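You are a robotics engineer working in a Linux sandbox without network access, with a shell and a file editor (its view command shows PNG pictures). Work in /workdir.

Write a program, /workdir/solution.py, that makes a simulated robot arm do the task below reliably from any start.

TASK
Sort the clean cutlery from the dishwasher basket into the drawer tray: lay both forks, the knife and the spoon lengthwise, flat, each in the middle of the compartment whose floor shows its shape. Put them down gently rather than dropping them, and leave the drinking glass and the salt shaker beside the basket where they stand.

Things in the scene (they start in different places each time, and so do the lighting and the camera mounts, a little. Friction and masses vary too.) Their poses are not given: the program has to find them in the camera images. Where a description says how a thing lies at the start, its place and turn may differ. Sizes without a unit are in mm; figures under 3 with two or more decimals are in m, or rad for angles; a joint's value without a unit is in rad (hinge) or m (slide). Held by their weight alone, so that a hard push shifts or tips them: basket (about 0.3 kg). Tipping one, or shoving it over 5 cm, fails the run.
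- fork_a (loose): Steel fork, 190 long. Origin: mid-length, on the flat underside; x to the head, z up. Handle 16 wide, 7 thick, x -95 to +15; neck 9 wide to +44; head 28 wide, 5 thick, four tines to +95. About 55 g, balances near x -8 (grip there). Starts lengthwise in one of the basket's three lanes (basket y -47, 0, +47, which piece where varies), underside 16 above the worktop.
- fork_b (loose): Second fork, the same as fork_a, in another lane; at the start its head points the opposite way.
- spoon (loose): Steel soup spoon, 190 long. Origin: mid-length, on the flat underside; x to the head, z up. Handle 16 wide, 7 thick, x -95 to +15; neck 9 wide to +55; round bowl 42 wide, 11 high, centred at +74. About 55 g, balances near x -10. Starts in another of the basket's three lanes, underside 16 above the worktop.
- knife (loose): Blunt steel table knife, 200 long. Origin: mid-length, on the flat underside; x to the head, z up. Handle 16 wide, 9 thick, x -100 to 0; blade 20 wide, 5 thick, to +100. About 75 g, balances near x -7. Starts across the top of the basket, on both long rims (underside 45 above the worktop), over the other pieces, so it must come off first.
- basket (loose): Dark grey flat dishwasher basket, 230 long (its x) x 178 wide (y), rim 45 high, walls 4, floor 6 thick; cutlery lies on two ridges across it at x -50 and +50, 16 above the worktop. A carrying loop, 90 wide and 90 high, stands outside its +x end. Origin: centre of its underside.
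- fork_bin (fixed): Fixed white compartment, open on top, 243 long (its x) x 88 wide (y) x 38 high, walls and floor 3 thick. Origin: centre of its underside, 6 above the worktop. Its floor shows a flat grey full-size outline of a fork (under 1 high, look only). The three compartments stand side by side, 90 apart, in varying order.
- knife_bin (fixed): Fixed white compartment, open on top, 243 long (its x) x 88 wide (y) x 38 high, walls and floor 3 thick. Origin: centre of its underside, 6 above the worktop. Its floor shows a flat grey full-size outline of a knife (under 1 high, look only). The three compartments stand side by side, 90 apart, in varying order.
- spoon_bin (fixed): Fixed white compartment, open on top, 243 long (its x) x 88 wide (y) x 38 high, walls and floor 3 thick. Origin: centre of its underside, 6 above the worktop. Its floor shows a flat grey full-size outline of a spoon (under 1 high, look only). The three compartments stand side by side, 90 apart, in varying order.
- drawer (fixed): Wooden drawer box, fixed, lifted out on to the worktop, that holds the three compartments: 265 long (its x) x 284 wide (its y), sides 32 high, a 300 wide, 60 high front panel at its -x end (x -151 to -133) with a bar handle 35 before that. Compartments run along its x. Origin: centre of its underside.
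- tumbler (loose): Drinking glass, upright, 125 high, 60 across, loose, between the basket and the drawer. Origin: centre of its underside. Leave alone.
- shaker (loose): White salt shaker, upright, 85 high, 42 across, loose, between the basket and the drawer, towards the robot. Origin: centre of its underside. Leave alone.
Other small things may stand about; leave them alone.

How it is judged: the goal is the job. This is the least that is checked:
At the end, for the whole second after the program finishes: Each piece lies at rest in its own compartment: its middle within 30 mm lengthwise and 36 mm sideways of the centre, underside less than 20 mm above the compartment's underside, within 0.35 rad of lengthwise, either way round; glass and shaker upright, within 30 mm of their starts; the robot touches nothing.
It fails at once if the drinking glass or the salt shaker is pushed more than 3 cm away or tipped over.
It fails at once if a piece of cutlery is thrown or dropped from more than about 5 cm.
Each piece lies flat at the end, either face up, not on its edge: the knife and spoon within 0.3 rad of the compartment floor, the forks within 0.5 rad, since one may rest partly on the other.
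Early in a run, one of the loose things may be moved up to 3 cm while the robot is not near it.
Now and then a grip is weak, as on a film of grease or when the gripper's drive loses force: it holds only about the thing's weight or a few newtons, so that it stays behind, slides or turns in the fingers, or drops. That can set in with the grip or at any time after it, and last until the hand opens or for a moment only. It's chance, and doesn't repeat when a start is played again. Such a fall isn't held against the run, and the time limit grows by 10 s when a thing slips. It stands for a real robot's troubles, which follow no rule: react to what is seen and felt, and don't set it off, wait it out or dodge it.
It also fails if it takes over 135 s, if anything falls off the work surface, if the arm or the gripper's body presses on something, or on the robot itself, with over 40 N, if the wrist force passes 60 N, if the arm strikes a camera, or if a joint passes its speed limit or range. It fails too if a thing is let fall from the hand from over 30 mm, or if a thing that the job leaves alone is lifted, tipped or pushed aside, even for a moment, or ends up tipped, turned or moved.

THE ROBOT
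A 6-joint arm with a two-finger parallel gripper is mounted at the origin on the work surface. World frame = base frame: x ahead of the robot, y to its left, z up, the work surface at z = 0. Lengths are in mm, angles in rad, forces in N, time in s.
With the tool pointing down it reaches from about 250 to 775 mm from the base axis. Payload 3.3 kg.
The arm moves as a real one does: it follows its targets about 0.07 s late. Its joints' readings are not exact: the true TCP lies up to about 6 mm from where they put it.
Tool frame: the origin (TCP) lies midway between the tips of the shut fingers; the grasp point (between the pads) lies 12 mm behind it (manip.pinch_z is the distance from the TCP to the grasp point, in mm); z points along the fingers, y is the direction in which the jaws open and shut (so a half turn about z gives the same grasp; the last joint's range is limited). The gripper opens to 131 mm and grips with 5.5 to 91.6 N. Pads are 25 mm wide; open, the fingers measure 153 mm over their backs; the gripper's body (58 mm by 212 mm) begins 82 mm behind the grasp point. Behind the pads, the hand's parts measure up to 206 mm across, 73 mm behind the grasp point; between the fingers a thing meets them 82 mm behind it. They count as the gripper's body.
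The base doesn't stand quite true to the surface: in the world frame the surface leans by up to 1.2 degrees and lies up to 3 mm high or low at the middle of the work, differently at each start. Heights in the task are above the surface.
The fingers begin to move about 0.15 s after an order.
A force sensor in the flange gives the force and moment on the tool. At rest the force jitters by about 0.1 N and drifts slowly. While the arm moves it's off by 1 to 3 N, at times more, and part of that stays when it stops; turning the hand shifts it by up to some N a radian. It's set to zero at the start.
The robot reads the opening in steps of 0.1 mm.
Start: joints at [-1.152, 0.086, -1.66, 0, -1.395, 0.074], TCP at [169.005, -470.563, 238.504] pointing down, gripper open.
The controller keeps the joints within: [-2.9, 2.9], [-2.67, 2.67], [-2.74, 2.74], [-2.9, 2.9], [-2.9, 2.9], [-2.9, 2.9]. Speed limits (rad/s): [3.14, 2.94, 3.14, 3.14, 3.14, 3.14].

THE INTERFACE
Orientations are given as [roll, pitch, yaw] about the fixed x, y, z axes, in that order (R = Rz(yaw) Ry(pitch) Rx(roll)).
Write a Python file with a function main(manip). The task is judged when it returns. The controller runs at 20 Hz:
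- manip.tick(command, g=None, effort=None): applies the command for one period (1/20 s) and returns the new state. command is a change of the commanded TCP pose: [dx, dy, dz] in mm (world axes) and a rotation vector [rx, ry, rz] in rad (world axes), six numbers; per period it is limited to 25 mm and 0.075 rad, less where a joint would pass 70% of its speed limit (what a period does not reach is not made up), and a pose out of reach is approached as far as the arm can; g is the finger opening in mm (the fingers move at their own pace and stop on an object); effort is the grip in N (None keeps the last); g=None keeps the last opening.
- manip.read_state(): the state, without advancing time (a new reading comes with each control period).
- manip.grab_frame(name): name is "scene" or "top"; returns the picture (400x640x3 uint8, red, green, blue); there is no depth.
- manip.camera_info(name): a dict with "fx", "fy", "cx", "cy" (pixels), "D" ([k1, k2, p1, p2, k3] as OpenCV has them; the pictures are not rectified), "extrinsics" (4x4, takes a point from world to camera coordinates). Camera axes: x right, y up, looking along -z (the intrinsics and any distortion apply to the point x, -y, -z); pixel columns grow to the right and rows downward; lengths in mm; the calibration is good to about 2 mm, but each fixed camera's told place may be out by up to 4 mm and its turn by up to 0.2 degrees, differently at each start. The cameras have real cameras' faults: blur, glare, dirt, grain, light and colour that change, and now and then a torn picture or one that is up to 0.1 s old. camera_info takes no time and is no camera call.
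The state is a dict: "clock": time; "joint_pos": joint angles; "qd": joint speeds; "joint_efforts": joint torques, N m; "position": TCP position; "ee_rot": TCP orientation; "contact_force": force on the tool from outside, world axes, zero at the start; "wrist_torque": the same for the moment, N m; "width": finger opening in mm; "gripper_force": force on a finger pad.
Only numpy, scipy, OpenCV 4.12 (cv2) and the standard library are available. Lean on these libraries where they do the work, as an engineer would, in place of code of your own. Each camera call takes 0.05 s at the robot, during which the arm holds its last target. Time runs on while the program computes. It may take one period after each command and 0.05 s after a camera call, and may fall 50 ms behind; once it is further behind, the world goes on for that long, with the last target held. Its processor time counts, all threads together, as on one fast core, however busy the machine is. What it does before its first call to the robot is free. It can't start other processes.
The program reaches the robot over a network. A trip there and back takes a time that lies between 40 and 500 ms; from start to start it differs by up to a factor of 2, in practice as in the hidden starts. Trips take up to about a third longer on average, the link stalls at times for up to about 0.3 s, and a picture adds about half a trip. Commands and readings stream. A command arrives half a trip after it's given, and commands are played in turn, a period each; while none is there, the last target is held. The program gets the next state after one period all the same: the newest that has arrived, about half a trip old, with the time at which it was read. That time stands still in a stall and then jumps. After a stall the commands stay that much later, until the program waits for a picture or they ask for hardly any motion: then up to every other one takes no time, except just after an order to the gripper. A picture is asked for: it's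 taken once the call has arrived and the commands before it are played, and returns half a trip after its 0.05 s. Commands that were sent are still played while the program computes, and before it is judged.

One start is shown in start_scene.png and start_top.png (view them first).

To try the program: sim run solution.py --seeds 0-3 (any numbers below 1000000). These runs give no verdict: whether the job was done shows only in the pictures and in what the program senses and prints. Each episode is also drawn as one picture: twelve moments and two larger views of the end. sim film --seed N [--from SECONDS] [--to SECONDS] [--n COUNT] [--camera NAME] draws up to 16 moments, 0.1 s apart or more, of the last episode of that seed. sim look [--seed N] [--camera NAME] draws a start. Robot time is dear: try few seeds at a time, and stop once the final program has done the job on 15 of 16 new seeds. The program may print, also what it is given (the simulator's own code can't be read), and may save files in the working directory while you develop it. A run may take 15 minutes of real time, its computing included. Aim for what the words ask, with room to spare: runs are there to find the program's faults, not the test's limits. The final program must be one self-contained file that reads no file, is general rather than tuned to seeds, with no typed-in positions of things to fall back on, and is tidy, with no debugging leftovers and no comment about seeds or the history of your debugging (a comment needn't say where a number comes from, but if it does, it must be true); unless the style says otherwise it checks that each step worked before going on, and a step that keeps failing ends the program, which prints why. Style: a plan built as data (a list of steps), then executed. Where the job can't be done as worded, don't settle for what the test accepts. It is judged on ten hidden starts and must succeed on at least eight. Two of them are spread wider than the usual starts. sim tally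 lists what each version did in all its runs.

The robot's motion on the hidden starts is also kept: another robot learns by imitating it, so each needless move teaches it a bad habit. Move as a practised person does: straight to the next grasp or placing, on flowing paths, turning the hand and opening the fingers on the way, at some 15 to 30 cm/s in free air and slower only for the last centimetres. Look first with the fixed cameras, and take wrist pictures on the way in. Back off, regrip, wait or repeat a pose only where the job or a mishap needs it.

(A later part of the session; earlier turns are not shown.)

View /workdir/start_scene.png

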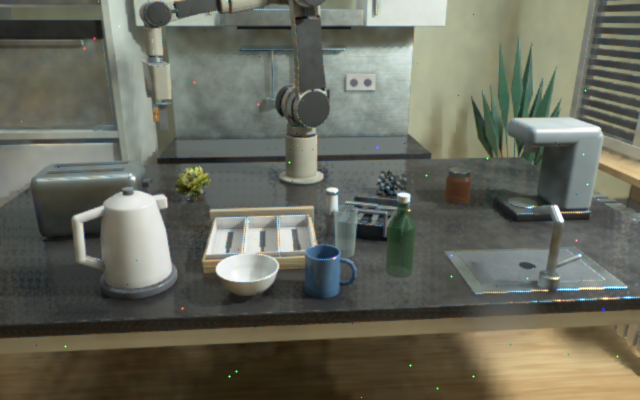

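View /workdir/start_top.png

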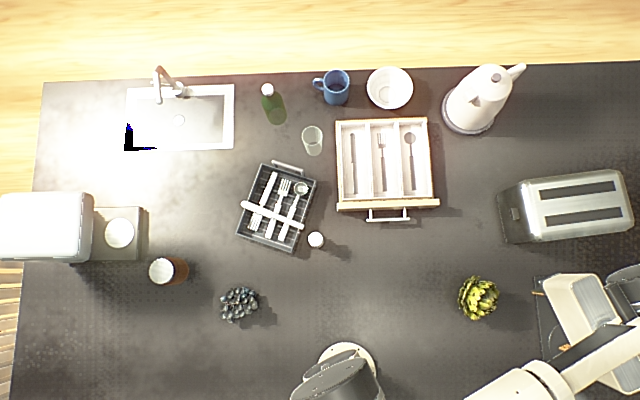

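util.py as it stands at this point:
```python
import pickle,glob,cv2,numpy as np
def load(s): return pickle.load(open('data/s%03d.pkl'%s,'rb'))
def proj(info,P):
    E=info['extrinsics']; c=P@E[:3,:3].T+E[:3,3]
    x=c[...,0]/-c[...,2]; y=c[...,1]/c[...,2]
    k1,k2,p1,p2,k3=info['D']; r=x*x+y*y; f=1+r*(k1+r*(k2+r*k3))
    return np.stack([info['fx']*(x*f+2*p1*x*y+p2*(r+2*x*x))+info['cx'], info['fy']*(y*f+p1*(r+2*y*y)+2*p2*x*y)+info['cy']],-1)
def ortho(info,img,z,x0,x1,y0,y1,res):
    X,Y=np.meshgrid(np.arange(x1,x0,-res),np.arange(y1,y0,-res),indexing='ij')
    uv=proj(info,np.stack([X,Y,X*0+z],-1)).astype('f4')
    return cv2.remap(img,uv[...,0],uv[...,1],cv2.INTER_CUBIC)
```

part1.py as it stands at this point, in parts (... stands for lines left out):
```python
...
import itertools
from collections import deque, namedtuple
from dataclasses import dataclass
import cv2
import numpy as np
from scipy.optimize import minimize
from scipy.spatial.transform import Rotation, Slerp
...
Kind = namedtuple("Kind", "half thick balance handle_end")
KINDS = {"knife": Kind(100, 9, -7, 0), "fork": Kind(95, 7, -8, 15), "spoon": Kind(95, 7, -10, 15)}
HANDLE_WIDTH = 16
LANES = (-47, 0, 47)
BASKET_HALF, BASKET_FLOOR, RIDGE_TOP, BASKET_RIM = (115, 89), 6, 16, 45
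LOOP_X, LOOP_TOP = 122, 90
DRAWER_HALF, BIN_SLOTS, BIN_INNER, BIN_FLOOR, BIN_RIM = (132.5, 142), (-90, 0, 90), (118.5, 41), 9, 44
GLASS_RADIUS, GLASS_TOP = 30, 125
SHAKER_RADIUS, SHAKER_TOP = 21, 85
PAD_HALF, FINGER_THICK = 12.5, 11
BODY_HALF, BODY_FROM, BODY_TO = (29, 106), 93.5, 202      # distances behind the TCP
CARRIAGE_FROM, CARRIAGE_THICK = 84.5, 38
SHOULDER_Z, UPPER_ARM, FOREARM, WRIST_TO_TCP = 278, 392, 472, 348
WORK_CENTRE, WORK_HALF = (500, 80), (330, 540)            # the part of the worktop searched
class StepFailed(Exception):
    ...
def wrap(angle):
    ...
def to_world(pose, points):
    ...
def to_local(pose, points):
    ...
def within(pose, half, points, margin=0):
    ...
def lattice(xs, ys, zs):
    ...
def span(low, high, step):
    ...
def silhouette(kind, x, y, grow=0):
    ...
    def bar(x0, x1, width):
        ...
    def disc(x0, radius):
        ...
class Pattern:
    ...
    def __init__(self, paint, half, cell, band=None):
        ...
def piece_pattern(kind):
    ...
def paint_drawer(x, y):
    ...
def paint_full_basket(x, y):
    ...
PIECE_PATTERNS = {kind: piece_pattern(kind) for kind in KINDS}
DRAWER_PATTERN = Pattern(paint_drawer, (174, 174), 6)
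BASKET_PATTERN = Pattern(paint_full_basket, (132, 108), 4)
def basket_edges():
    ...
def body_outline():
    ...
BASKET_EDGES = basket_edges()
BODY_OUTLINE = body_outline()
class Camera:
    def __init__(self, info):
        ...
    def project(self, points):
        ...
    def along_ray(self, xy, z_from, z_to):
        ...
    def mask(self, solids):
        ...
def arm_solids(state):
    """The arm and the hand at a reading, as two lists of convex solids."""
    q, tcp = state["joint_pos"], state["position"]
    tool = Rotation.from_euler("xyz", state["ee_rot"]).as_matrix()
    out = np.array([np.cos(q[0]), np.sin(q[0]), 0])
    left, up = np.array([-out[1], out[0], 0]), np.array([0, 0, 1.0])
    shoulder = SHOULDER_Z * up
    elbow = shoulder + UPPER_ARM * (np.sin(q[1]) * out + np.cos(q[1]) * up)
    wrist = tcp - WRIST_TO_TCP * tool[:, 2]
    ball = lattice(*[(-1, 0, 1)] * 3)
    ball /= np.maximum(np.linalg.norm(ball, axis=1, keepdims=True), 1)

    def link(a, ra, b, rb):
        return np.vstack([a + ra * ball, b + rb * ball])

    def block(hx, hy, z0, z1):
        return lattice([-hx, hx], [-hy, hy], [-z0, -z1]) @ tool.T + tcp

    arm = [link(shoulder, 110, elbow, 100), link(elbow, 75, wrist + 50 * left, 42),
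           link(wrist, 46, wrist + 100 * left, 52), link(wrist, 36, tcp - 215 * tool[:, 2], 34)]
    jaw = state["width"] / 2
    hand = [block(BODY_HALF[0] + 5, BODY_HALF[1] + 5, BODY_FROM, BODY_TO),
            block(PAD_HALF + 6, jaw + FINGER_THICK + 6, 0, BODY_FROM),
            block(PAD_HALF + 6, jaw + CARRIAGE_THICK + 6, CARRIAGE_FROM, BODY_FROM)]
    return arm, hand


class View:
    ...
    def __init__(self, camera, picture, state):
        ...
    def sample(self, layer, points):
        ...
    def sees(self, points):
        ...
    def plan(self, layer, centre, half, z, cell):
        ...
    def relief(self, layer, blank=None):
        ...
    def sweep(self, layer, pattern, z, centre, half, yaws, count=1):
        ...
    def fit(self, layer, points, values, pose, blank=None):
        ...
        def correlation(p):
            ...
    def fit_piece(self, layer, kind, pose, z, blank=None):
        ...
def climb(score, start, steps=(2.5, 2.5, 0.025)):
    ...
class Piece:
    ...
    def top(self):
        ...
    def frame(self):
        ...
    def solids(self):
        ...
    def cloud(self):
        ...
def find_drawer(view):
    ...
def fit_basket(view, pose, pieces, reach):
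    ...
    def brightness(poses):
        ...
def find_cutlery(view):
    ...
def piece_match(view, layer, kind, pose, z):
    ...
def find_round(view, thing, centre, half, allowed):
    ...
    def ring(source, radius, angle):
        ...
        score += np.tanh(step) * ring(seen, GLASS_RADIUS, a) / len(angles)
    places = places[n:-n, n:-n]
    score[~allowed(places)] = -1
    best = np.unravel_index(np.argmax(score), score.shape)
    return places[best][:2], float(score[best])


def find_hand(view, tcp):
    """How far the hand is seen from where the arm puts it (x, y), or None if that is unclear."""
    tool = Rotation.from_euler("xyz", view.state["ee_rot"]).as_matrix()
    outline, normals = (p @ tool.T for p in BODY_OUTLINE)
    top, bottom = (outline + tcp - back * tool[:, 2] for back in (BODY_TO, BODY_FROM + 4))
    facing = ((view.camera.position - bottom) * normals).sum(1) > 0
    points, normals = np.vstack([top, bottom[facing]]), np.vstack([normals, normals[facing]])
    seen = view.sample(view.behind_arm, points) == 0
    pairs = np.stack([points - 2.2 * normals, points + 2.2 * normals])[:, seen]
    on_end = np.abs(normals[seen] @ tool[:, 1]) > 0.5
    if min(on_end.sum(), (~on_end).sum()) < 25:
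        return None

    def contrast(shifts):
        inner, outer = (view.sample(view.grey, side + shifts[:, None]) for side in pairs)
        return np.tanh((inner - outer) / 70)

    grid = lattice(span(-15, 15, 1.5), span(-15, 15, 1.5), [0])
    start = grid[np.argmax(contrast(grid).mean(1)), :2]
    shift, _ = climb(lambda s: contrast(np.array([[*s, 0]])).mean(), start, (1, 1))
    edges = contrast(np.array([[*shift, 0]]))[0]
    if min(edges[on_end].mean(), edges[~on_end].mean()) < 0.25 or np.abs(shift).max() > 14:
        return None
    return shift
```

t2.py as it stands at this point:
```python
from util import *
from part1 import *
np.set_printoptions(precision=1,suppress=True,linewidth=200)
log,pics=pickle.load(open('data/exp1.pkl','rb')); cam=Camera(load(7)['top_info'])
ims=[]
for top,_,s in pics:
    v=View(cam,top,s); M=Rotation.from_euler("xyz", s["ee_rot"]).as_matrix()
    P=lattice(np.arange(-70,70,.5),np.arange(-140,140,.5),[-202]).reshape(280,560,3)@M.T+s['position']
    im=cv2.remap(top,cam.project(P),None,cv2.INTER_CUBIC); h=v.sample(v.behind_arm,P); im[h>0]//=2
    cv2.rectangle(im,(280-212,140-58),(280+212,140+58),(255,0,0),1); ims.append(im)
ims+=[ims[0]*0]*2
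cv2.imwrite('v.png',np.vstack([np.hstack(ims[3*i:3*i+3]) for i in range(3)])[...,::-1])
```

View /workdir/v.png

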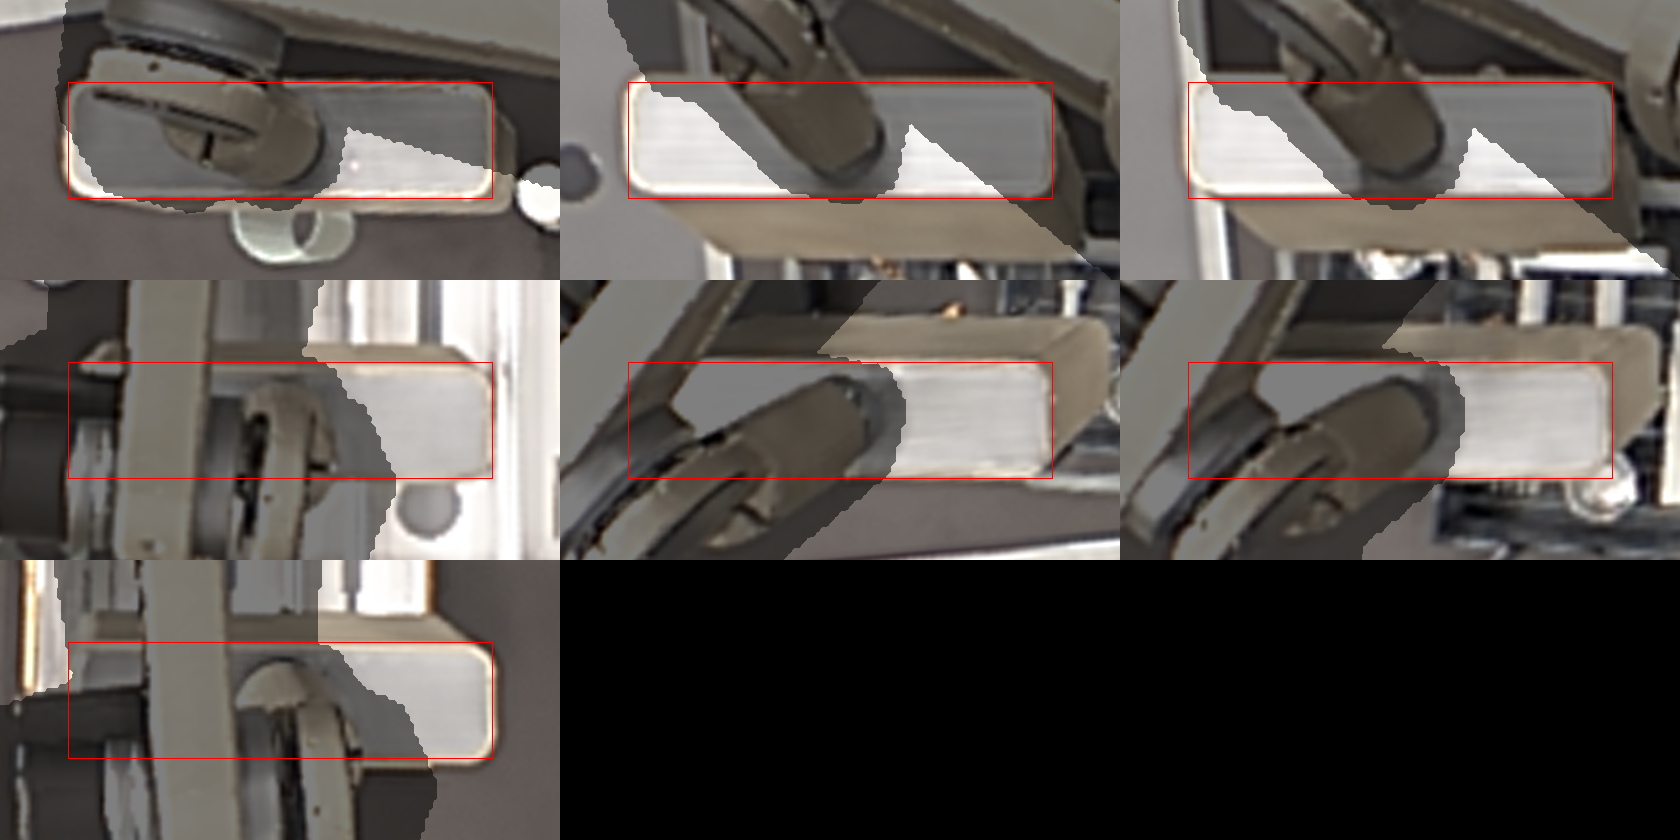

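```bash
cd /workdir; python3 - <<'E'
s=open('part1.py').read()
s=s.replace('''    arm = [link(shoulder, 110, elbow, 100), link(elbow, 75, wrist + 50 * left, 42),
           link(wrist, 46, wrist + 100 * left, 52), link(wrist, 36, tcp - 215 * tool[:, 2], 34)]''','''    fork_of_arm = wrist + 55 * left
    cuff = elbow + 0.62 * (wrist + 37 * left - elbow)
    arm = [link(shoulder, 110, elbow, 100), link(elbow, 60, cuff, 50), link(cuff, 32, fork_of_arm, 28),
           link(wrist, 42, wrist + 95 * left, 46), link(wrist, 30, tcp - 215 * tool[:, 2], 28)]'''.replace('fork_of_arm','bearing'))
a=s.index('def find_hand'); s=s[:a]+'''def find_hand(view, tcp):
    """How far the hand is seen from where the arm puts it (x, y), or None if that is unclear."""
    tool = Rotation.from_euler("xyz", view.state["ee_rot"]).as_matrix()
    outline, normals = (p @ tool.T for p in BODY_OUTLINE)
    top, bottom = (outline + tcp - back * tool[:, 2] for back in (BODY_TO, BODY_FROM + 4))
    top_seen = view.sample(view.behind_arm, top) == 0
    bottom_seen = (view.sample(view.behind_arm, bottom) == 0) & (((view.camera.position - bottom) * normals).sum(1) > 0)
    on_end = np.abs(normals[top_seen] @ tool[:, 1]) > 0.5
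    if min(on_end.sum(), (~on_end).sum()) < 20 or not bottom_seen.any():
        return None

    def contrast(edge, seen, shifts):
        inner, outer = (view.sample(view.grey, (edge + side * normals)[seen] + shifts[:, None])
                        for side in (-2.2, 2.2))
        return np.tanh((inner - outer) / 70)

    grid = lattice(span(-15, 15, 1.5), span(-15, 15, 1.5), [0])
    rough = contrast(top, top_seen, grid).sum(1) + 0.5 * contrast(bottom, bottom_seen, grid).sum(1)
    shift, _ = climb(lambda s: contrast(top, top_seen, np.array([[*s, 0]])).mean(),
                     grid[np.argmax(rough), :2], (1, 1))
    edges = contrast(top, top_seen, np.array([[*shift, 0]]))[0]
    if min(edges[on_end].mean(), edges[~on_end].mean()) < 0.25 or np.abs(shift).max() > 14:
        return None
    return shift
'''
open('part1.py','w').write(s)
E
cat > part2.py <<'E'


# ---------------------------------------------------------------- the scene

def basket_cloud():
    hx, hy = BASKET_HALF
    heights = span(15, BASKET_RIM, 10)
    return np.vstack([lattice(span(-hx, hx, 4), [-hy, 4 - hy, hy - 4, hy], heights),
                      lattice([-hx, 4 - hx, hx - 4, hx], span(-hy, hy, 4), heights),
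                      lattice([-52, -48, 48, 52], span(-hy, hy, 4), [RIDGE_TOP]),
                      lattice([LOOP_X - 4, LOOP_X + 4], span(-45, 45, 4), span(30, LOOP_TOP, 15))])


def drawer_cloud():
    (hx, hy), (ix, iy) = DRAWER_HALF, BIN_INNER
    heights = span(20, BIN_RIM, 12)
    walls = [slot + side * (iy + d) for slot in BIN_SLOTS for side in (-1, 1) for d in (0, 3)]
    return np.vstack([lattice(span(-ix, ix, 4), walls, heights),
                      lattice([-ix - 3, -ix, ix, ix + 3], span(-134, 134, 4), heights),
                      lattice(span(-hx, hx, 4), [-hy, hy], [16, 32]),
                      lattice([hx], span(-hy, hy, 4), [16, 32]),
                      lattice([-151, -142, -133], span(-150, 150, 4), [20, 40, 60]),
                      lattice([-186], span(-65, 65, 4), [20, 42]),
                      lattice(span(-186, -151, 4), [-50, 50], [20, 42])])


def cylinder_cloud(radius, top):
    angles = np.arange(36) * np.pi / 18
    ring = np.c_[np.cos(angles), np.sin(angles), 0 * angles]
    return np.vstack([ring * radius + [0, 0, z] for z in span(10, top, 8)] + [ring * radius / 2 + [0, 0, top]])


BASKET_CLOUD, DRAWER_CLOUD = basket_cloud(), drawer_cloud()
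ROUND_CLOUDS = {"glass": cylinder_cloud(GLASS_RADIUS, GLASS_TOP),
                "shaker": cylinder_cloud(SHAKER_RADIUS, SHAKER_TOP)}


class Scene:
    """Where everything is, from the first pictures on."""

    def __init__(self, view):
        self.drawer, self.slots = find_drawer(view)
        self.basket, self.pieces = find_cutlery(view)
        middle = (self.drawer[:2] + self.basket[:2]) / 2
        across = abs(self.drawer[1] - self.basket[1]) / 2
        self.rounds = {}
        for thing, centre, half in (("shaker", middle - [90, 0], (230, across + 40)),
                                    ("glass", middle + [30, 0], (290, across + 110))):
            self.rounds[thing], score = find_round(view, thing, centre, half, self.free_worktop)
            if score < 0.35:
                raise StepFailed(f"the {thing} is not in sight")
        pieces = view.camera.mask([s for p in self.pieces for s in p.solids()])
        self.bare = np.where(pieces > 0, cv2.morphologyEx(view.grey, cv2.MORPH_OPEN, np.ones((19, 19))),
                             view.grey)             # the scene without its cutlery
        self.bare_hidden = view.hidden

    def free_worktop(self, points):
        return ~within(self.basket, BASKET_HALF, points, 15) & ~within(self.drawer, DRAWER_HALF, points, 15)

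    def floor(self, xy):
        if within(self.drawer, DRAWER_HALF, xy):
            return BIN_FLOOR
        return BASKET_FLOOR if within(self.basket, BASKET_HALF, xy) else 0

    def bin_pose(self, kind):
        return np.array([*to_world(self.drawer, [0, self.slots[kind]]), self.drawer[2]])

    def others(self, piece):
        return [p for p in self.pieces if p is not piece and p.state in ("waiting", "placed")]

    def furniture(self):
        return np.vstack([to_world(self.basket, BASKET_CLOUD), to_world(self.drawer, DRAWER_CLOUD)])

    def cutlery(self, but):
        return np.vstack([np.zeros((0, 3))] + [p.cloud() for p in self.others(but)])

    def keep_off(self):
        return np.vstack([to_world([*xy, 0], ROUND_CLOUDS[thing]) for thing, xy in self.rounds.items()])

    def in_its_bin(self, piece):
        home = self.bin_pose(piece.kind)
        ends = to_world(piece.pose, np.outer([-1, 1], [KINDS[piece.kind].half, 0]))
        return within(home, np.add(BIN_INNER, (3, -3)), ends).all()

    def settle(self, piece, camera, z_seen, lowest=False):
        """Set the height and slope at which a fallen piece rests on whatever is under it."""
        kind = KINDS[piece.kind]
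        under = self.furniture() if lowest else np.vstack([self.furniture(), self.cutlery(piece)])
        length, width = (kind.half - 8, 2.5) if lowest else (kind.half - 2, 5)
        seen = piece.pose[:2].copy()
        piece.z = z_seen
        for _ in range(2):
            piece.pose[:2] = camera.along_ray(seen, z_seen, piece.z + 5)
            local = to_local(piece.pose, under)
            props = local[(np.abs(local[:, :2]) < (length, width)).all(1) & (local[:, 2] < 70)][:, [0, 2]]
            ends = [(s, self.floor(to_world(piece.pose, [0.9 * s, 0]))) for s in (-kind.half, kind.half)]
            props = np.vstack([props, ends])
            behind, ahead = props[props[:, 0] < kind.balance, None], props[props[:, 0] >= kind.balance]
            slopes = (ahead[:, 1] - behind[..., 1]) / (ahead[:, 0] - behind[..., 0])
            heights = behind[..., 1] + slopes * (kind.balance - behind[..., 0])
            slope = float(np.clip(slopes.flat[heights.argmax()], -0.5, 0.5))
            piece.z, piece.slope = heights.max() - slope * kind.balance, np.arctan(slope)

    def follow(self, view, pieces):
        """Find the glass, the shaker and the given pieces again; returns how far a piece has moved."""
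        for thing, xy in self.rounds.items():
            place, score = find_round(view, thing, xy, (40, 40), self.free_worktop)
            if score > 0.42:
                self.rounds[thing] = place
        moved = 0
        for piece in pieces:
            above = [s for p in self.others(piece) if p.z > piece.z + 10 and p.state == "waiting"
                     for s in p.solids()]
            blank = view.camera.mask(above)
            bright = view.relief(view.grey, blank)
            pose, score, seen = view.fit_piece(bright, piece.kind, piece.pose, piece.top, blank)
            starts = view.sweep(bright, PIECE_PATTERNS[piece.kind], piece.top, piece.pose, (36, 36),
                                piece.pose[2] + span(-0.35, 0.35, 0.05), 2)
            for start in starts:
                if np.hypot(*(start - pose)[:2]) > 4 and np.hypot(*(start - piece.pose)[:2]) < 38:
                    other = view.fit_piece(bright, piece.kind, start, piece.top, blank)
                    if other[1] > score + 0.02 and other[2] > 0.22:
                        pose, score, seen = other
            shift = max(np.hypot(*(pose - piece.pose)[:2]), 50 * abs(pose[2] - piece.pose[2]))
            if score > 0.5 and (seen > 0.8 or (seen > 0.22 and shift > 3)):
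                piece.pose, moved = pose, max(moved, shift)
            elif score < 0.3 and seen > 0.6:
                piece.state = "lost"
        if pieces and view.sees(to_world(self.basket, BASKET_EDGES[0])).mean() > 0.7:
            waiting = [p for p in self.pieces if p.state == "waiting"]
            stayed, shifted = (fit_basket(view, self.basket, waiting, reach) for reach in (0, 32))
            if shifted[1] > 1.3 * max(stayed[1], 0.1):
                self.basket = shifted[0]
        return moved

    def change(self, view):
        """How surely each pixel differs from the bare scene, allowing for the light."""
        ratio = np.log((view.grey + 20) / (self.bare + 20))
        gain = (cv2.medianBlur(np.clip(128 + 160 * ratio, 0, 255).astype(np.uint8), 23) - 128.0) / 160
        excess = view.grey + 20 - (self.bare + 20) * np.exp(gain)
        return np.tanh(np.abs(excess) / 35).astype(np.float32)

    def search(self, view, piece, centre, half, yaws, z):
        """The pose of the clearest thing of a piece's shape that the bare scene lacks, or None."""
        blank = self.bare_hidden | view.camera.mask([s for p in self.others(piece) for s in p.solids()])
        change = self.change(view)
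        layer = view.relief(change, blank)
        pattern = PIECE_PATTERNS[piece.kind]
        best, best_score = None, 0.4
        for start in view.sweep(layer, pattern, z, centre, half, yaws, 4):
            for turn in (0, np.pi):
                pose, score, seen = view.fit_piece(layer, piece.kind, start + [0, 0, turn], z, blank)
                body = to_world(pose, pattern.points[pattern.values > 0.6] + [0, 0, z])
                if (score > best_score and seen > 0.45 and view.sees(body).mean() > 0.85
                        and view.sample(change, body).mean() > 0.25):
                    best, best_score = pose, score
        return best


# ---------------------------------------------------------------- choosing grasps

CARRY_HEIGHT = 175
FORK_SIDE = 16          # the two forks lie side by side, this far from the compartment's middle
FORK_ENTRY = 6          # and pass its rim this much nearer the middle
DOWN = Rotation.from_euler("x", np.pi)
HALF_TURN = Rotation.from_euler("z", np.pi)

Pose = namedtuple("Pose", "tcp rot")
# The hand's pose in a piece's frame, and how far its lowest corner hangs below the piece.
Hold = namedtuple("Hold", "tcp rot depth")
Grasp = namedtuple("Grasp", "pose hold opening snug")
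Placing = namedtuple("Placing", "pose piece_pose entry snug")


def joints_for(pose):
    """The arm's joint angles for a pose, or None if it is out of comfortable reach."""
    wrist = pose.tcp - WRIST_TO_TCP * pose.rot.apply([0, 0, 1])
    radius = np.hypot(*wrist[:2])
    if radius < 130:
        return None
    out, up = np.sqrt(radius ** 2 - 37 ** 2), wrist[2] - SHOULDER_Z
    reach = np.hypot(out, up)
    if not 240 < reach < UPPER_ARM + FOREARM - 20:
        return None
    base = np.arctan2(wrist[1], wrist[0]) + np.arcsin(37 / radius)
    shoulder = np.arctan2(out, up) - np.arccos((UPPER_ARM ** 2 + reach ** 2 - FOREARM ** 2) / (2 * UPPER_ARM * reach))
    elbow = -np.arccos((reach ** 2 - UPPER_ARM ** 2 - FOREARM ** 2) / (2 * UPPER_ARM * FOREARM))
    rest = Rotation.from_euler("ZY", [base, shoulder - elbow]).inv() * pose.rot * HALF_TURN
    roll, bend, spin = rest.as_euler("ZYZ")
    if abs(roll) > 1.3 or not 0.4 < bend < 2.5 or abs(spin) > 2.7:
        return None
    return np.array([base, shoulder, elbow, roll, -bend, spin])


def reachable(pose):
    raised = Pose(np.array([*pose.tcp[:2], CARRY_HEIGHT]), pose.rot)
    return joints_for(pose) is not None and joints_for(raised) is not None


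def corner_drop(rot):
    """How far the lowest corner of the fingertips lies below the TCP."""
    return PAD_HALF * abs(rot.apply([1, 0, 0])[2])


def hold_for(kind, along, pitch):
    """The hold that centres the pads' contact at a place along the handle."""
    rot = Rotation.from_euler("y", pitch) * DOWN
    depth = (2 if kind == "knife" else 1) + 3 * abs(np.sin(pitch))
    height = corner_drop(rot) - depth
    pad = rot.apply(lattice(span(-PAD_HALF, PAD_HALF, 1), [0], span(-25, 0, 1))) + [0, 0, height]
    touching = pad[(pad[:, 2] > 0) & (pad[:, 2] < KINDS[kind].thick)]
    return Hold(np.array([along - touching[:, 0].mean(), 0, height]), rot, depth)


def box_gap(local, centre, half):
    """The least distance from points to a box and its mirror image across the jaws."""
    if not len(local):
        return np.inf
    d = np.abs(np.c_[local[:, 0], np.abs(local[:, 1]), local[:, 2]] - centre) - half
    return (np.linalg.norm(np.maximum(d, 0), axis=1) + np.minimum(d.max(1), 0)).min()


def gaps(pose, opening, cloud):
    """The fingers' and the rest of the hand's distance from a cloud of points."""
    local = (cloud - pose.tcp) @ pose.rot.as_matrix()
    fingers = box_gap(local, [0, (opening + FINGER_THICK) / 2, -BODY_FROM / 2],
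                      [PAD_HALF, FINGER_THICK / 2, BODY_FROM / 2])
    carriage = box_gap(local, [0, 0, -BODY_FROM], [20, opening / 2 + CARRIAGE_THICK, BODY_FROM - CARRIAGE_FROM])
    body = box_gap(local, [0, 0, -(BODY_FROM + BODY_TO) / 2], [*BODY_HALF, (BODY_TO - BODY_FROM) / 2])
    return fingers, min(carriage, body)


def shortfall(gap, wanted):
    """The cost of less room than is wanted; ruled out when there is none."""
    return np.inf if gap < 0.5 else 20 * max(0, 1 - gap / wanted) ** 2


def near(cloud, xy, radius=260):
    return cloud[np.linalg.norm(cloud[:, :2] - xy[:2], axis=1) < radius]


class Planner:
    """Chooses how to hold a piece so that the hand is clear of everything at both ends."""

    def __init__(self, scene, piece):
        self.scene, self.piece = scene, piece
        self.home = scene.bin_pose(piece.kind)
        self.keep_off = scene.keep_off()
        self.at_piece = near(np.vstack([scene.furniture(), scene.cutlery(piece)]), piece.pose, 190)
        self.at_home = near(scene.furniture(), self.home, 190)
        self.laid = near(scene.cutlery(piece), self.home)

    def placing(self, hold, from_rot):
        """The cheapest way to lay the piece down with a hold, and its cost."""
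        side = entry = 0
        if self.piece.kind == "fork":
            first = [to_local(self.home, p.pose[:2])[1] for p in self.scene.others(self.piece)
                     if p.kind == "fork" and p.state == "placed"]
            sign = 1 if first and first[0] < 0 else -1
            side, entry = sign * FORK_SIDE, -sign * FORK_ENTRY
        entry = to_world([0, 0, self.home[2]], [0, entry, 0])
        best, best_cost = None, np.inf
        for along, turn in itertools.product((0, -9, 9), (0, np.pi)):
            piece_pose = np.array([*to_world(self.home, [along, side]), self.home[2] + turn])
            pose = Pose(to_world(piece_pose, hold.tcp + [0, 0, BIN_FLOOR + hold.depth]),
                        Rotation.from_euler("z", piece_pose[2]) * hold.rot)
            cost = abs(along) / 12 + 0.5 * (pose.rot * from_rot.inv()).magnitude()
            if cost >= best_cost or not reachable(pose):
                continue
            cost += shortfall(min(gaps(pose, 22, self.keep_off)), 18)
            cost += shortfall(gaps(pose, 22, self.at_home)[1], 12)
            if cost < best_cost:
                snug = gaps(pose, HANDLE_WIDTH, self.laid)[0] < 3.5
                best, best_cost = Placing(pose, piece_pose, entry, snug), cost
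        return best, best_cost

    def jaws(self, pose):
        """The opening and the sideways shift that leave the fingers most room, and that room."""
        widest = 48 if self.piece.z > RIDGE_TOP + 15 else 38
        lowered = pose.tcp - [0, 0, 10]
        cloud = near(self.at_piece, pose.tcp, 75)
        options = []
        for opening, shift in itertools.product(range(widest, 21, -4), (0, -3, 3, -6, 6)):
            step = shift * pose.rot.apply([0, 1, 0])
            inside = (opening - HANDLE_WIDTH) / 2 - abs(shift)
            outside = gaps(Pose(lowered + step, pose.rot), opening, cloud)[0]
            options.append((min(inside, outside) - abs(shift) / 2, min(inside, outside), opening, step))
        return max(options, key=lambda o: o[0])[1:]

    def grasp(self, from_rot):
        piece, kind = self.piece, KINDS[self.piece.kind]
        frame, origin = piece.frame(), np.array([*piece.pose[:2], piece.z])
        furthest = kind.handle_end - PAD_HALF - 2
        ideal = min(kind.balance, furthest)
        options = sorted((abs(along - ideal) / 8 + (pitch / 0.4) ** 2, along, pitch)
                         for along in ideal + np.array([0, 7, -7, -14, -22, -32]) if along <= furthest
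                         for pitch in span(-0.72, 0.72, 0.12))
        best, best_cost = None, np.inf
        for base_cost, along, pitch in options:
            if base_cost + 1 >= best_cost:
                break
            hold = hold_for(piece.kind, along, pitch)
            pose = Pose(origin + frame.apply(hold.tcp), frame * hold.rot)
            base_cost += shortfall(min(gaps(pose, 40, self.keep_off)), 18)
            base_cost += shortfall(gaps(pose, 40, self.at_piece)[1], 14)
            if base_cost >= best_cost:
                continue
            jaws = None
            for flip in (Rotation.identity(), HALF_TURN):
                turned, held = Pose(pose.tcp, pose.rot * flip), hold._replace(rot=hold.rot * flip)
                if not reachable(turned):
                    continue
                cost = base_cost + 0.5 * (turned.rot * from_rot.inv()).magnitude() + self.placing(held, turned.rot)[1]
                if cost >= best_cost:
                    continue
                room, opening, step = jaws = jaws or self.jaws(pose)
                cost += shortfall(room + 3, 10)
                if cost < best_cost:
                    best, best_cost = Grasp(Pose(turned.tcp + step, turned.rot), held, opening, room < 4), cost
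        if best is None:
            raise StepFailed(f"there is no room to grasp the {piece.kind} and lay it down")
        return best


# ---------------------------------------------------------------- tying the camera to the arm

class Alignment:
    """What has been learnt of the worktop's height and of the camera's offset from the arm."""

    def __init__(self):
        self.touches, self.sightings = [], []

    @staticmethod
    def covariance(a, b):
        """Of the level between two poses: height, lean, a slow ripple and the hand's tilt."""
        def terms(pose):
            tilt = pose.rot.apply([0, 0, 1])[:2]
            return np.r_[2.8, 0.010 * (pose.tcp[:2] - WORK_CENTRE), 2.5 * tilt, 2 * np.hypot(*tilt)]
        return terms(a) @ terms(b) + np.exp(-np.sum((a.tcp - b.tcp)[:2] ** 2) / (2 * 200 ** 2))

    def level(self, pose):
        """The height at which the arm meets the worktop near a pose, and its standard deviation."""
        variance = self.covariance(pose, pose)
        if not self.touches:
            return 0.0, np.sqrt(variance)
        poses, levels, errors = zip(*self.touches)
        gram = np.array([[self.covariance(a, b) for a in poses] for b in poses]) + np.diag(errors) ** 2
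        link = np.array([self.covariance(pose, a) for a in poses])
        weights = np.linalg.solve(gram, link)
        return weights @ levels, np.sqrt(variance - weights @ link)

    def sight_hand(self, view):
        tcp = view.state["position"]
        pose = Pose(tcp, Rotation.from_euler("xyz", view.state["ee_rot"]))
        shift = find_hand(view, tcp - [0, 0, self.level(pose)[0]])
        if shift is not None:
            self.sightings.append((tcp[:2], shift))

    def for_arm(self, pose):
        """A pose in the scene as the arm must be told it."""
        offset = np.zeros(2)
        if self.sightings:
            places, shifts = map(np.array, zip(*self.sightings))
            weights = 1 / (1 + np.sum((places - pose.tcp[:2]) ** 2, axis=1) / 200 ** 2)
            weights /= 1 + np.sum((shifts - np.median(shifts, axis=0)) ** 2, axis=1) / 2 ** 2
            offset = weights @ shifts / weights.sum()
        return Pose(pose.tcp + [*-offset, self.level(pose)[0]], pose.rot)


# ---------------------------------------------------------------- moving

PERIOD = 0.05
SPEED, ACCELERATION, TURN_RATE = 280, 600, 1.2
GRIP, TOUCH_FORCE, PRESS_FORCE, BUMP_FORCE = 18, 4, 16, 14


def smoothstep(u):
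    u = np.clip(u, 0, 1)
    return u * u * (3 - 2 * u)


def bezier(*points):
    """A straight line through two points, or a rounded corner on three."""
    t = np.linspace(0, 1, 60)[:, None]
    if len(points) == 2:
        return points[0] + t * (points[1] - points[0])
    return (1 - t) ** 2 * points[0] + 2 * t * (1 - t) * points[1] + t ** 2 * points[2]


def arch(start, end, upright_start, upright_end):
    """A path up, across and down, which is vertical below the two given heights."""
    high = [np.array([*p[:2], max(p[2], CARRY_HEIGHT)]) for p in (start, end)]
    low = [np.array([*p[:2], max(p[2], z)]) for p, z in ((start, upright_start), (end, upright_end))]
    across = high[1] - high[0]
    cut = across * min(0.5, 110 / max(np.linalg.norm(across), 1))
    return np.vstack([bezier(start, low[0]), bezier(low[0], high[0], high[0] + cut),
                      bezier(high[0] + cut, high[1] - cut), bezier(high[1] - cut, high[1], low[1]),
                      bezier(low[1], end)])


def schedule(path, angle, gentle_end):
    """Places along a path and shares of the hand's turn, one for each period."""
    run = np.r_[0, np.cumsum(np.linalg.norm(np.diff(path, axis=0), axis=1) + 1e-6)]
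    s = np.linspace(0, run[-1], max(20, int(run[-1] / 2)))
    ds = s[1]
    path = np.stack([np.interp(s, run, axis) for axis in path.T], 1)
    aloft = np.cumsum(path[:, 2] > min(GLASS_TOP + 15, path[:, 2].max() - 10))
    share = smoothstep((aloft - aloft[0]) / max(aloft[-1] - aloft[0], 1))
    bend = np.linalg.norm(np.gradient(np.gradient(path, ds, axis=0), ds, axis=0), axis=1)
    speed = np.minimum.reduce([np.full(len(s), float(SPEED)),
                               np.sqrt(1.5 * ACCELERATION / (bend + 1e-6)),
                               TURN_RATE / (angle * np.gradient(share, ds) + 1e-9),
                               40 + 7 * s,
                               (12 + 4 * (s[-1] - s)) if gentle_end else np.full(len(s), np.inf)])
    speed[[0, -1]] = 0
    for order in (range(1, len(s)), range(len(s) - 2, -1, -1)):
        for i in order:
            speed[i] = min(speed[i], np.sqrt(speed[i - order.step] ** 2 + 2 * ACCELERATION * ds))
    clock = np.r_[0, np.cumsum(2 * ds / (speed[1:] + speed[:-1]))]
    ticks = np.linspace(0, clock[-1], int(np.ceil(clock[-1] / PERIOD)) + 1)[1:]
    return np.stack([np.interp(ticks, clock, axis) for axis in path.T], 1), np.interp(ticks, clock, share)


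class Arm:
    def __init__(self, manip):
        self.manip = manip
        self.state = manip.read_state()
        self.pose = self.reading()              # the commanded pose
        self.forces = deque([self.state["contact_force"]], maxlen=12)
        self.holding = False

    def reading(self):
        return Pose(np.array(self.state["position"], float), Rotation.from_euler("xyz", self.state["ee_rot"]))

    def tick(self, pose=None, opening=None):
        pose = pose or self.pose
        step = np.r_[pose.tcp - self.pose.tcp, (pose.rot * self.pose.rot.inv()).as_rotvec()]
        self.state = self.manip.tick(step, opening, GRIP)
        self.pose = pose
        self.forces.append(self.state["contact_force"])

    def wait(self, done, seconds):
        for _ in range(int(seconds / PERIOD)):
            if done():
                return True
            self.tick()
        return done()

    def picture(self):
        """A picture from above and the reading that goes with it, once the arm is at rest."""
        for _ in range(3):
            self.tick()
        picture = self.manip.grab_frame("top")
        self.state = self.manip.read_state()
        return picture, dict(self.state, position=self.pose.tcp, ee_rot=self.pose.rot.as_euler("xyz"))

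    def trouble(self):
        if self.holding and self.state["width"] < 4:
            return "it slipped from the fingers"
        if np.linalg.norm(self.state["contact_force"] - np.median(self.forces, axis=0)) > BUMP_FORCE:
            return "the hand bumped into something"
        return None

    def follow(self, path, rot, opening=None, gentle_end=True):
        """Move along a path; the hand turns and the fingers move to their opening up in the air."""
        turn = Slerp([0, 1], Rotation.concatenate([self.pose.rot, rot]))
        places, shares = schedule(path, (rot * self.pose.rot.inv()).magnitude(), gentle_end)
        for i, (place, share) in enumerate(zip(places, shares)):
            self.tick(Pose(place, turn(share)), opening if share > 0 else None)
            trouble = self.trouble() if place[2] > path[0, 2] + 60 or i > 25 else None
            if trouble:
                if "slipped" in trouble:
                    for at in i + np.cumsum(np.linspace(1, 0, 8)[1:-1]):
                        now = [np.interp(at, range(len(shares)), c) for c in (*places.T, shares)]
                        self.tick(Pose(np.array(now[:3]), turn(now[3])))
                else:
                    self.shift_to(self.state["position"][2] + 5)
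                raise StepFailed(trouble)

    def shift_to(self, z):
        """A short move straight up or down."""
        start, n = self.pose, 2 + int(1.6 * np.sqrt(abs(z - self.pose.tcp[2])))
        for u in smoothstep(np.arange(1, n + 1) / n):
            self.tick(Pose(start.tcp + [0, 0, u * (z - start.tcp[2])], start.rot))

    def touch_down(self, lowest):
        """Sink until something is felt, and return the height there; None if nothing is.

        Readings come late, so the command never leads the last reading by more than the arm
        gives way under PRESS_FORCE.
        """
        stiffness = 13 * (460 / np.hypot(*self.pose.tcp[:2])) ** 1.6
        lead = PRESS_FORCE / stiffness
        rest, top = np.median(self.forces, axis=0)[2], self.pose.tcp[2]
        while True:
            height = self.state["position"][2]
            if self.state["contact_force"][2] - rest > TOUCH_FORCE and height < top + 3:
                self.tick(Pose(np.array([*self.pose.tcp[:2], height + 0.3]), self.pose.rot))
                return height + 0.2
            if self.holding and self.state["width"] < 4:
                raise StepFailed("it slipped from the fingers")
            if height < lowest:
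                return None
            z = max(min(height, top) - lead, self.pose.tcp[2] - lead / 9)
            self.tick(Pose(np.array([*self.pose.tcp[:2], z]), self.pose.rot))


# ---------------------------------------------------------------- the job

Step = namedtuple("Step", "action piece")
ATTEMPTS = 4


class Job:
    def __init__(self, manip):
        self.arm = Arm(manip)
        self.camera = Camera(manip.camera_info("top"))
        self.alignment = Alignment()
        self.scene = None
        self.hold = None
        self.missed = set()         # pieces that lay lower than was thought

    def look(self):
        view = View(self.camera, *self.arm.picture())
        self.alignment.sight_hand(view)
        return view

    def look_again(self, pieces):
        """Bring the scene up to date; a piece that seems to have moved gets a second picture."""
        view = self.look()
        if self.scene.follow(view, pieces) > 4 or any(p.state == "lost" for p in pieces):
            for piece in pieces:
                piece.state = "waiting"
            view = self.look()
            self.scene.follow(view, pieces)
        return view

    def travel(self, goal, opening=None, entry=None, gentle_end=True):
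        """Go over everything to a pose of the arm, keeping upright longer beside the glass."""
        start = self.arm.pose.tcp
        upright = [120 if np.linalg.norm(p[:2] - self.scene.rounds["glass"]) < 190 else 70
                   for p in (start, goal.tcp)]
        entry = np.zeros(3) if entry is None else entry
        path = arch(start, goal.tcp + entry, *upright)
        last = np.arange(len(path)) > len(path) / 2
        path -= np.outer(last * smoothstep(1 - (path[:, 2] - goal.tcp[2]) / 24), entry)
        self.arm.follow(path, goal.rot, opening, gentle_end)

    def stand_aside(self, points):
        """Move to the nearest pose from which the camera sees the most of some points."""
        here = self.arm.pose
        rot = Rotation.from_euler("z", np.clip(here.rot.as_euler("xyz")[2], -1.6, 1.6)) * DOWN
        places = lattice(span(290, 620, 55), span(-380, max(self.scene.basket[1], 300), 55), [CARRY_HEIGHT])
        places = sorted([np.array([*here.tcp[:2], CARRY_HEIGHT]), *places],
                        key=lambda p: np.linalg.norm(p - here.tcp))
        pixels = self.camera.project(points).astype(int).clip(0, (639, 399))
        best, best_cost = None, np.inf
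        for place in places:
            cost = np.linalg.norm(place - here.tcp) / 3000
            if cost >= best_cost:
                break
            joints = joints_for(Pose(place, rot))
            if joints is not None:
                arm, hand = arm_solids(dict(joint_pos=joints, position=place, ee_rot=rot.as_euler("xyz"), width=40))
                cost += self.camera.mask(arm + hand)[pixels[:, 1], pixels[:, 0]].mean()
                if cost < best_cost:
                    best, best_cost = place, cost
        self.travel(Pose(best, rot), 38, gentle_end=False)

    def review(self, view):
        """Check by sight the pieces that have been laid down."""

    # Each step raises StepFailed unless it has done what it should.

    def survey(self):
        pictures = [self.arm.manip.grab_frame("top")]
        for attempt in range(ATTEMPTS):
            pictures = pictures[-1:] + [self.arm.manip.grab_frame("top")]
            try:
                self.scene = Scene(View(self.camera, np.mean(pictures, axis=0), self.arm.state))
                return
            except StepFailed:
                if attempt == ATTEMPTS - 1:
                    raise

    def approach(self, piece):
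        """Come over the first piece and look again, in case things have been moved meanwhile."""
        grasp = Planner(self.scene, piece).grasp(self.arm.pose.rot)
        self.travel(Pose(np.array([*grasp.pose.tcp[:2], 150]), grasp.pose.rot), grasp.opening, gentle_end=False)
        self.look_again([piece])

    def pick(self, piece):
        arm, scene = self.arm, self.scene
        if piece.state == "lost":
            raise StepFailed("it is no longer where it was")
        grasp = Planner(scene, piece).grasp(arm.pose.rot)
        doubt = self.alignment.level(grasp.pose)[1]
        on_floor = scene.floor(grasp.pose.tcp[:2]) + corner_drop(grasp.pose.rot)
        rise = max(grasp.pose.tcp[2] - on_floor, 0.5)
        goal = self.alignment.for_arm(Pose(np.array([*grasp.pose.tcp[:2], on_floor + rise]), grasp.pose.rot))
        bottom = goal.tcp[2] - rise
        feel_floor = rise < 12 and (doubt > 1.2 or rise < 3 * doubt + 1)
        above = rise
        if feel_floor:
            above = 2.5 * doubt + 1
        if grasp.snug:
            above = rise + 14 + 2 * doubt
        stop = Pose(np.array([*goal.tcp[:2], bottom + above]), goal.rot)
        if np.linalg.norm((stop.tcp - arm.pose.tcp)[:2]) < 45 and arm.pose.tcp[2] > GLASS_TOP:
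            arm.follow(bezier(arm.pose.tcp, np.array([*stop.tcp[:2], arm.pose.tcp[2]]), stop.tcp),
                       stop.rot, grasp.opening)
        else:
            self.travel(stop, grasp.opening)
        if feel_floor or grasp.snug:
            felt = arm.touch_down(bottom - 3 * doubt - 4 if feel_floor else goal.tcp[2] + 1)
            if felt is not None and feel_floor and felt < bottom + 2.5 * doubt + 1.5:
                self.alignment.touches.append((grasp.pose, felt - on_floor, 0.4))
                arm.shift_to(felt + rise)
            elif felt is not None and felt > goal.tcp[2] + 4:
                raise StepFailed("a finger came down on something")
            elif felt is None and feel_floor:
                raise StepFailed("the floor was not felt")

        arm.tick(opening=0)
        view = self.look()
        scene.follow(view, [])
        self.review(view)
        arm.wait(lambda: arm.state["gripper_force"] > GRIP / 2 or arm.state["width"] < 4, 1.0)
        if arm.state["width"] > 4 and arm.state["gripper_force"] < GRIP / 2:
            self.let_go(grasp.opening)
            arm.tick(opening=0)
            arm.wait(lambda: arm.state["gripper_force"] > GRIP / 2, 1.4)
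        if not 4 < arm.state["width"] < 24:
            if arm.state["width"] <= 4:
                self.missed.add(piece)
            self.let_go(grasp.opening)
            raise StepFailed("the fingers did not shut on its handle")
        sink = max(on_floor + rise - grasp.pose.tcp[2], 0)
        self.hold = grasp.hold._replace(tcp=grasp.hold.tcp + [0, 0, sink], depth=max(grasp.hold.depth - sink, 0))
        arm.holding, piece.state = True, "held"

    def let_go(self, opening):
        self.arm.holding = False
        self.arm.tick(opening=opening)
        if not self.arm.wait(lambda: self.arm.state["width"] > opening - 2.5, 2.0):
            raise StepFailed("the fingers did not open")

    def place(self, piece):
        arm, scene = self.arm, self.scene
        placing, _ = Planner(scene, piece).placing(self.hold, arm.pose.rot)
        if placing is None:
            raise StepFailed("there is no room to lay it down")
        doubt = self.alignment.level(placing.pose)[1]
        goal = self.alignment.for_arm(placing.pose)
        above = 2.5 * doubt + 0.7 + 8 * placing.snug
        self.travel(Pose(goal.tcp + [0, 0, above], goal.rot), entry=placing.entry)
        felt = arm.touch_down(goal.tcp[2] - 3 * doubt - 6)
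        if felt is None:
            raise StepFailed("the compartment's floor was not felt")
        if felt < goal.tcp[2] + 2.5 * doubt + 2:
            self.alignment.touches.append((placing.pose, felt - placing.pose.tcp[2], 0.8))
        opening = arm.state["width"] + 6
        arm.holding = False
        arm.tick(opening=opening)
        piece.pose, piece.z, piece.slope, piece.state = placing.piece_pose, BIN_FLOOR, 0.0, "placed"
        waiting = [p for p in scene.pieces if p.state == "waiting"]
        if waiting:
            self.look_again(waiting)
        self.let_go(opening)

    def find(self, piece):
        """Find a piece that has stayed behind or fallen; it may have fallen into its compartment."""
        scene = self.scene
        spot = piece.pose[:2].copy()
        around = lattice(span(-240, 240, 20), span(-240, 240, 20), [20])
        for radius, reach in ((125, 110), (240, 240), (240, 400)):
            wanted = around[np.hypot(*around.T[:2]) <= radius] + [*spot, 0]
            if radius > 125:
                unseen = ~view.sees(wanted)
                wanted = wanted[unseen] if unseen.any() else wanted
            self.stand_aside(wanted)
            view = self.look()
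            scene.follow(view, [p for p in scene.pieces if p.state == "waiting"])
            pose = scene.search(view, piece, spot, (reach, reach), span(0, 2 * np.pi - 0.07, 0.07), 22)
            if pose is not None:
                piece.pose = pose
                scene.settle(piece, self.camera, 22, piece in self.missed)
                piece.state = "placed" if scene.in_its_bin(piece) and piece.z < BIN_FLOOR + 9 else "waiting"
                return
        raise StepFailed("it is nowhere in sight")

    def inspect(self, _):
        """Draw back and check the drawer."""
        bins = [to_world(self.scene.bin_pose(p.kind), lattice(span(-115, 115, 23), [-35, 0, 35], [BIN_FLOOR]))
                for p in self.scene.pieces[-1:]]
        self.stand_aside(np.vstack(bins))
        self.review(self.look())

    def recover(self, piece):
        """After a failed step: note where the piece was last known to be, and free the hand."""
        arm = self.arm
        if arm.holding and arm.state["width"] >= 4:
            return [Step(self.place, piece)]
        if arm.holding:
            piece.pose = np.array([*arm.state["position"][:2], piece.pose[2]])
        arm.holding, piece.state = False, "lost"
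        return [Step(self.find, piece), Step(self.pick, piece), Step(self.place, piece)]

    def plan(self):
        pieces = self.scene.pieces
        return ([Step(self.approach, pieces[0])]
                + [Step(action, piece) for piece in pieces for action in (self.pick, self.place)]
                + [Step(self.inspect, None)])

    def run(self):
        self.survey()
        steps = self.plan()
        failures = dict.fromkeys([None, *self.scene.pieces], 0)
        while steps:
            action, piece = steps.pop(0)
            if piece and piece.state == "placed":
                continue
            try:
                action(piece)
            except StepFailed as failure:
                message = f"{action.__name__} {piece.kind if piece else 'drawer'}: {failure}"
                failures[piece] += 1
                if failures[piece] >= ATTEMPTS:
                    raise StepFailed(message) from None
                print(f"{message}; trying again")
                steps = (self.recover(piece) if piece else [Step(action, piece)]) + steps


def main(manip):
    try:
        Job(manip).run()
    except StepFailed as failure:
        print(f"Stopped: {failure}")
    else:
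        print("All four pieces are in the drawer.")
E
cat > hook.py <<'E'


import pickle as _pk, time as _t
_main = main
def main(manip):
    L = dict(log=[], pics=[], info=manip.camera_info('top'), ev=[])
    class M:
        pinch_z = manip.pinch_z
        read_state = staticmethod(manip.read_state); camera_info = staticmethod(manip.camera_info)
        def tick(self, c, g=None, e=None):
            s = manip.tick(c, g, e); L['log'].append(dict(s, cmd=np.array(c), g=g)); return s
        def grab_frame(self, n):
            f = manip.grab_frame(n); j = L.get('job')
            L['pics'].append(dict(im=f, state=manip.read_state(), i=len(L['log']), tcp=j.arm.pose.tcp, rot=j.arm.pose.rot.as_euler('xyz'),
                pieces=[(p.kind, p.pose.copy(), p.z, p.slope, p.state) for p in j.scene.pieces] if j.scene else None))
            return f
    np.set_printoptions(precision=1, suppress=True, linewidth=200)
    def spy(cls, name, show):
        f = getattr(cls, name)
        def g(self, *a, **k):
            t0 = manip.read_state()['clock']; r = f(self, *a, **k); s = show(self, a, r, t0)
            if s: print('%5.1f %s' % (manip.read_state()['clock'], s))
            return r
        g.__name__ = name; setattr(cls, name, g)
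    i0 = Job.__init__
    def init(self, m): i0(self, m); L['job'] = self
    Job.__init__ = init
    spy(Planner, 'grasp', lambda s, a, r, t0: 'grasp %s tcp %s along %.0f tilt %.2f open %d snug %d' % (s.piece.kind, r.pose.tcp, r.hold.tcp[0], np.arcsin(r.hold.rot.apply([0,0,1])[0]), r.opening, r.snug))
    spy(Arm, 'touch_down', lambda s, a, r, t0: '  touch %s in %.1fs w %.1f' % (r and round(r, 1), s.state['clock'] - t0, s.state['width']))
    spy(Job, 'find', lambda s, a, r, t0: 'found %s %s yaw %.2f z %.0f slope %.2f %s' % (a[0].kind, a[0].pose[:2], a[0].pose[2], a[0].z, a[0].slope, a[0].state))
    spy(Scene, 'follow', lambda s, a, r, t0: 'moved %.1f' % r if r > 2 else None)
    try: _main(M())
    finally:
        j = L.pop('job'); A = j.alignment
        L['touch'] = [(p.tcp, p.rot.as_rotvec(), l, e) for p, l, e in A.touches]; L['sight'] = A.sightings
        L['scene'] = j.scene and dict(drawer=j.scene.drawer, slots=j.scene.slots, basket=j.scene.basket, rounds=j.scene.rounds)
        print('levels', ' '.join('%.0f:%.1f' % (p.tcp[1], l) for p, l, e in A.touches))
        print('hand', ' '.join('%.0f:%s' % (p[1], s) for p, s in A.sightings))
        k = '%.3f' % abs(L['info']['extrinsics'][2, 3]); print('KEY', k)
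        _pk.dump(L, open('data/k%s.pkl' % k, 'wb'))
E
cat > go.sh <<'E'
#!/bin/bash
cd /workdir; cat part1.py part2.py > solution.py; cat solution.py ${2:-} hook.py > dbg.py
sim run dbg.py --seeds $1 --film > out.txt; python3 - <<'P'
import re,os
s=None
for l in open('out.txt'):
    m=re.match(r'seed (\d+):',l)
    if m: s=int(m[1])
    m=re.match(r'\s*KEY (\S+)',l)
    if m: os.rename('data/k%s.pkl'%m[1],'data/r%03d.pkl'%s)
    elif 'printed:' not in l: print(l.rstrip().replace("(forces smoothed over 0.04 s; joint_speed as a share of its limit)",""))
P
E
chmod +x go.sh; cat part1.py part2.py > solution.py
cat > t3.py <<'E'
import time
from util import *
from solution import *
np.set_printoptions(precision=2,suppress=True,linewidth=200)
log,pics=pickle.load(open('data/exp1.pkl','rb')); cam=Camera(load(7)['top_info'])
for top,_,s in pics: print(s['position'],find_hand(View(cam,top,s),s['position']-[0,0,5]), joints_for(Pose(s['position'],Rotation.from_euler('xyz',s['ee_rot'])))-s['joint_pos'])
st=load(0)['state']
for s in range(26):
    d=load(s); cam=Camera(d['top_info'])
    sc=Scene(View(cam,np.mean(d['top'][:2],0),st)); rot=Rotation.from_euler('xyz',st['ee_rot']); o=[]
    for p in sc.pieces:
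        t=time.process_time(); P=Planner(sc,p); g=P.grasp(rot); pl,_=P.placing(g.hold,g.pose.rot); t=time.process_time()-t
        o.append('%s a%.0f t%.2f w%d%s y%.1f>%.1f gap %.0f/%.0f d%.0f %.2fs'%(p.kind[0],g.hold.tcp[0],np.arcsin(g.hold.rot.apply([0,0,1])[0]),g.opening,'S'*int(g.snug)+'P'*int(pl.snug),g.pose.rot.as_euler('xyz')[2],pl.pose.rot.as_euler('xyz')[2],min(gaps(g.pose,40,P.keep_off)),min(gaps(pl.pose,22,P.keep_off)),to_local(P.home,pl.piece_pose[:2])[0],t))
        p.pose,p.z,p.state=pl.piece_pose,9,'placed'; rot=pl.pose.rot
    print(s,sc.rounds['glass'].round(),' | '.join(o))
E
OMP_NUM_THREADS=1 python3 t3.py
```

```text
[480.23 149.84 200.38] [1.94 1.22] [ 0.  0.  0.  0. -0.  0.]
[513.04 384.03 129.97] [3.98 3.58] [ 0. -0.  0.  0. -0.  0.]
[513.02 383.58  42.11] [3.59 5.04] [ 0. -0.  0.  0. -0.  0.]
[459.55   9.78  15.32] None [ 0. -0.  0. -0. -0.  0.]
[489.86 437.96 160.25] [0.01 3.88] [ 0. -0.  0.  0. -0.  0.]
[490.22 437.68  11.15] [0.57 3.28] [ 0. -0.  0.  0. -0.  0.]
[480.44 -80.4  160.47] [ 1.45 -1.78] [ 0.  0.  0. -0. -0.  0.]
0 [593. 142.] k a-14 t0.00 w48 y-1.8>0.0 gap 144/181 d0 0.03s | s a-10 t0.00 w34 y-0.2>0.0 gap 94/18 d0 0.02s | f a-8 t0.00 w34 y-0.1>0.0 gap 133/108 d0 0.02s | f a-8 t0.00 w34 y-0.1>0.0 gap 158/76 d-0 0.02s
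1 [546. 120.] k a-14 t0.00 w48 y-1.1>0.1 gap 107/59 d0 0.02s | s a-10 t0.00 w34 y0.5>0.1 gap 144/116 d0 0.02s | f a-8 t0.00 w34 y0.5>0.1 gap 50/219 d-0 0.01s | f a-8 t0.00 w38 y0.5>0.1 gap 98/192 d0 0.01s
2 [574.  94.] k a-14 t0.00 w48 y-1.7>-0.0 gap 78/157 d0 0.02s | s a-10 t0.00 w34 y-0.2>-0.0 gap 78/66 d0 0.02s | f a-13 t0.24 w38 y-0.1>-0.0 gap 16/20 d9 0.21s | f a-16 t-0.60 w38 y-0.2>-0.0 gap 20/21 d9 0.34s
3 [569. 111.] k a-14 t0.00 w48 y-1.7>0.1 gap 93/175 d0 0.03s | s a-10 t0.00 w34 y-0.1>0.1 gap 44/85 d0 0.02s | f a-9 t-0.12 w34 y-0.0>0.1 gap 17/11 d0 0.20s | f a-16 t-0.60 w34 y-0.1>0.1 gap 78/15 d9 0.44s
4 [685. 242.] k a-14 t0.00 w48 y-1.6>0.0 gap 31/164 d0 0.02s | s a-10 t0.00 w34 y-0.1>0.0 gap 125/151 d0 0.02s | f a-8 t0.00 w34 y-0.1>0.0 gap 89/208 d0 0.02s | f a-8 t0.00 w38 y-0.1>0.0 gap 100/200 d-0 0.01s
5 [663. 158.] k a-14 t0.00 w48 y-1.4>0.0 gap 65/196 d0 0.02s | s a-10 t0.00 w34 y0.1>0.0 gap 103/144 d0 0.01s | f a-8 t0.00 w34 y0.1>0.0 gap 101/110 d0 0.01s | f a-8 t0.00 w34 y0.2>0.0 gap 111/90 d0 0.02s
Traceback (most recent call last):
  File "/workdir/t3.py", line 12, in <module>
    t=time.process_time(); P=Planner(sc,p); g=P.grasp(rot); pl,_=P.placing(g.hold,g.pose.rot); t=time.process_time()-t
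                                              ~~~~~~~^^^^^
  File "/workdir/solution.py", line 806, in grasp
    raise StepFailed(f"there is no room to grasp the {piece.kind} and lay it down")
solution.StepFailed: there is no room to grasp the fork and lay it down
```

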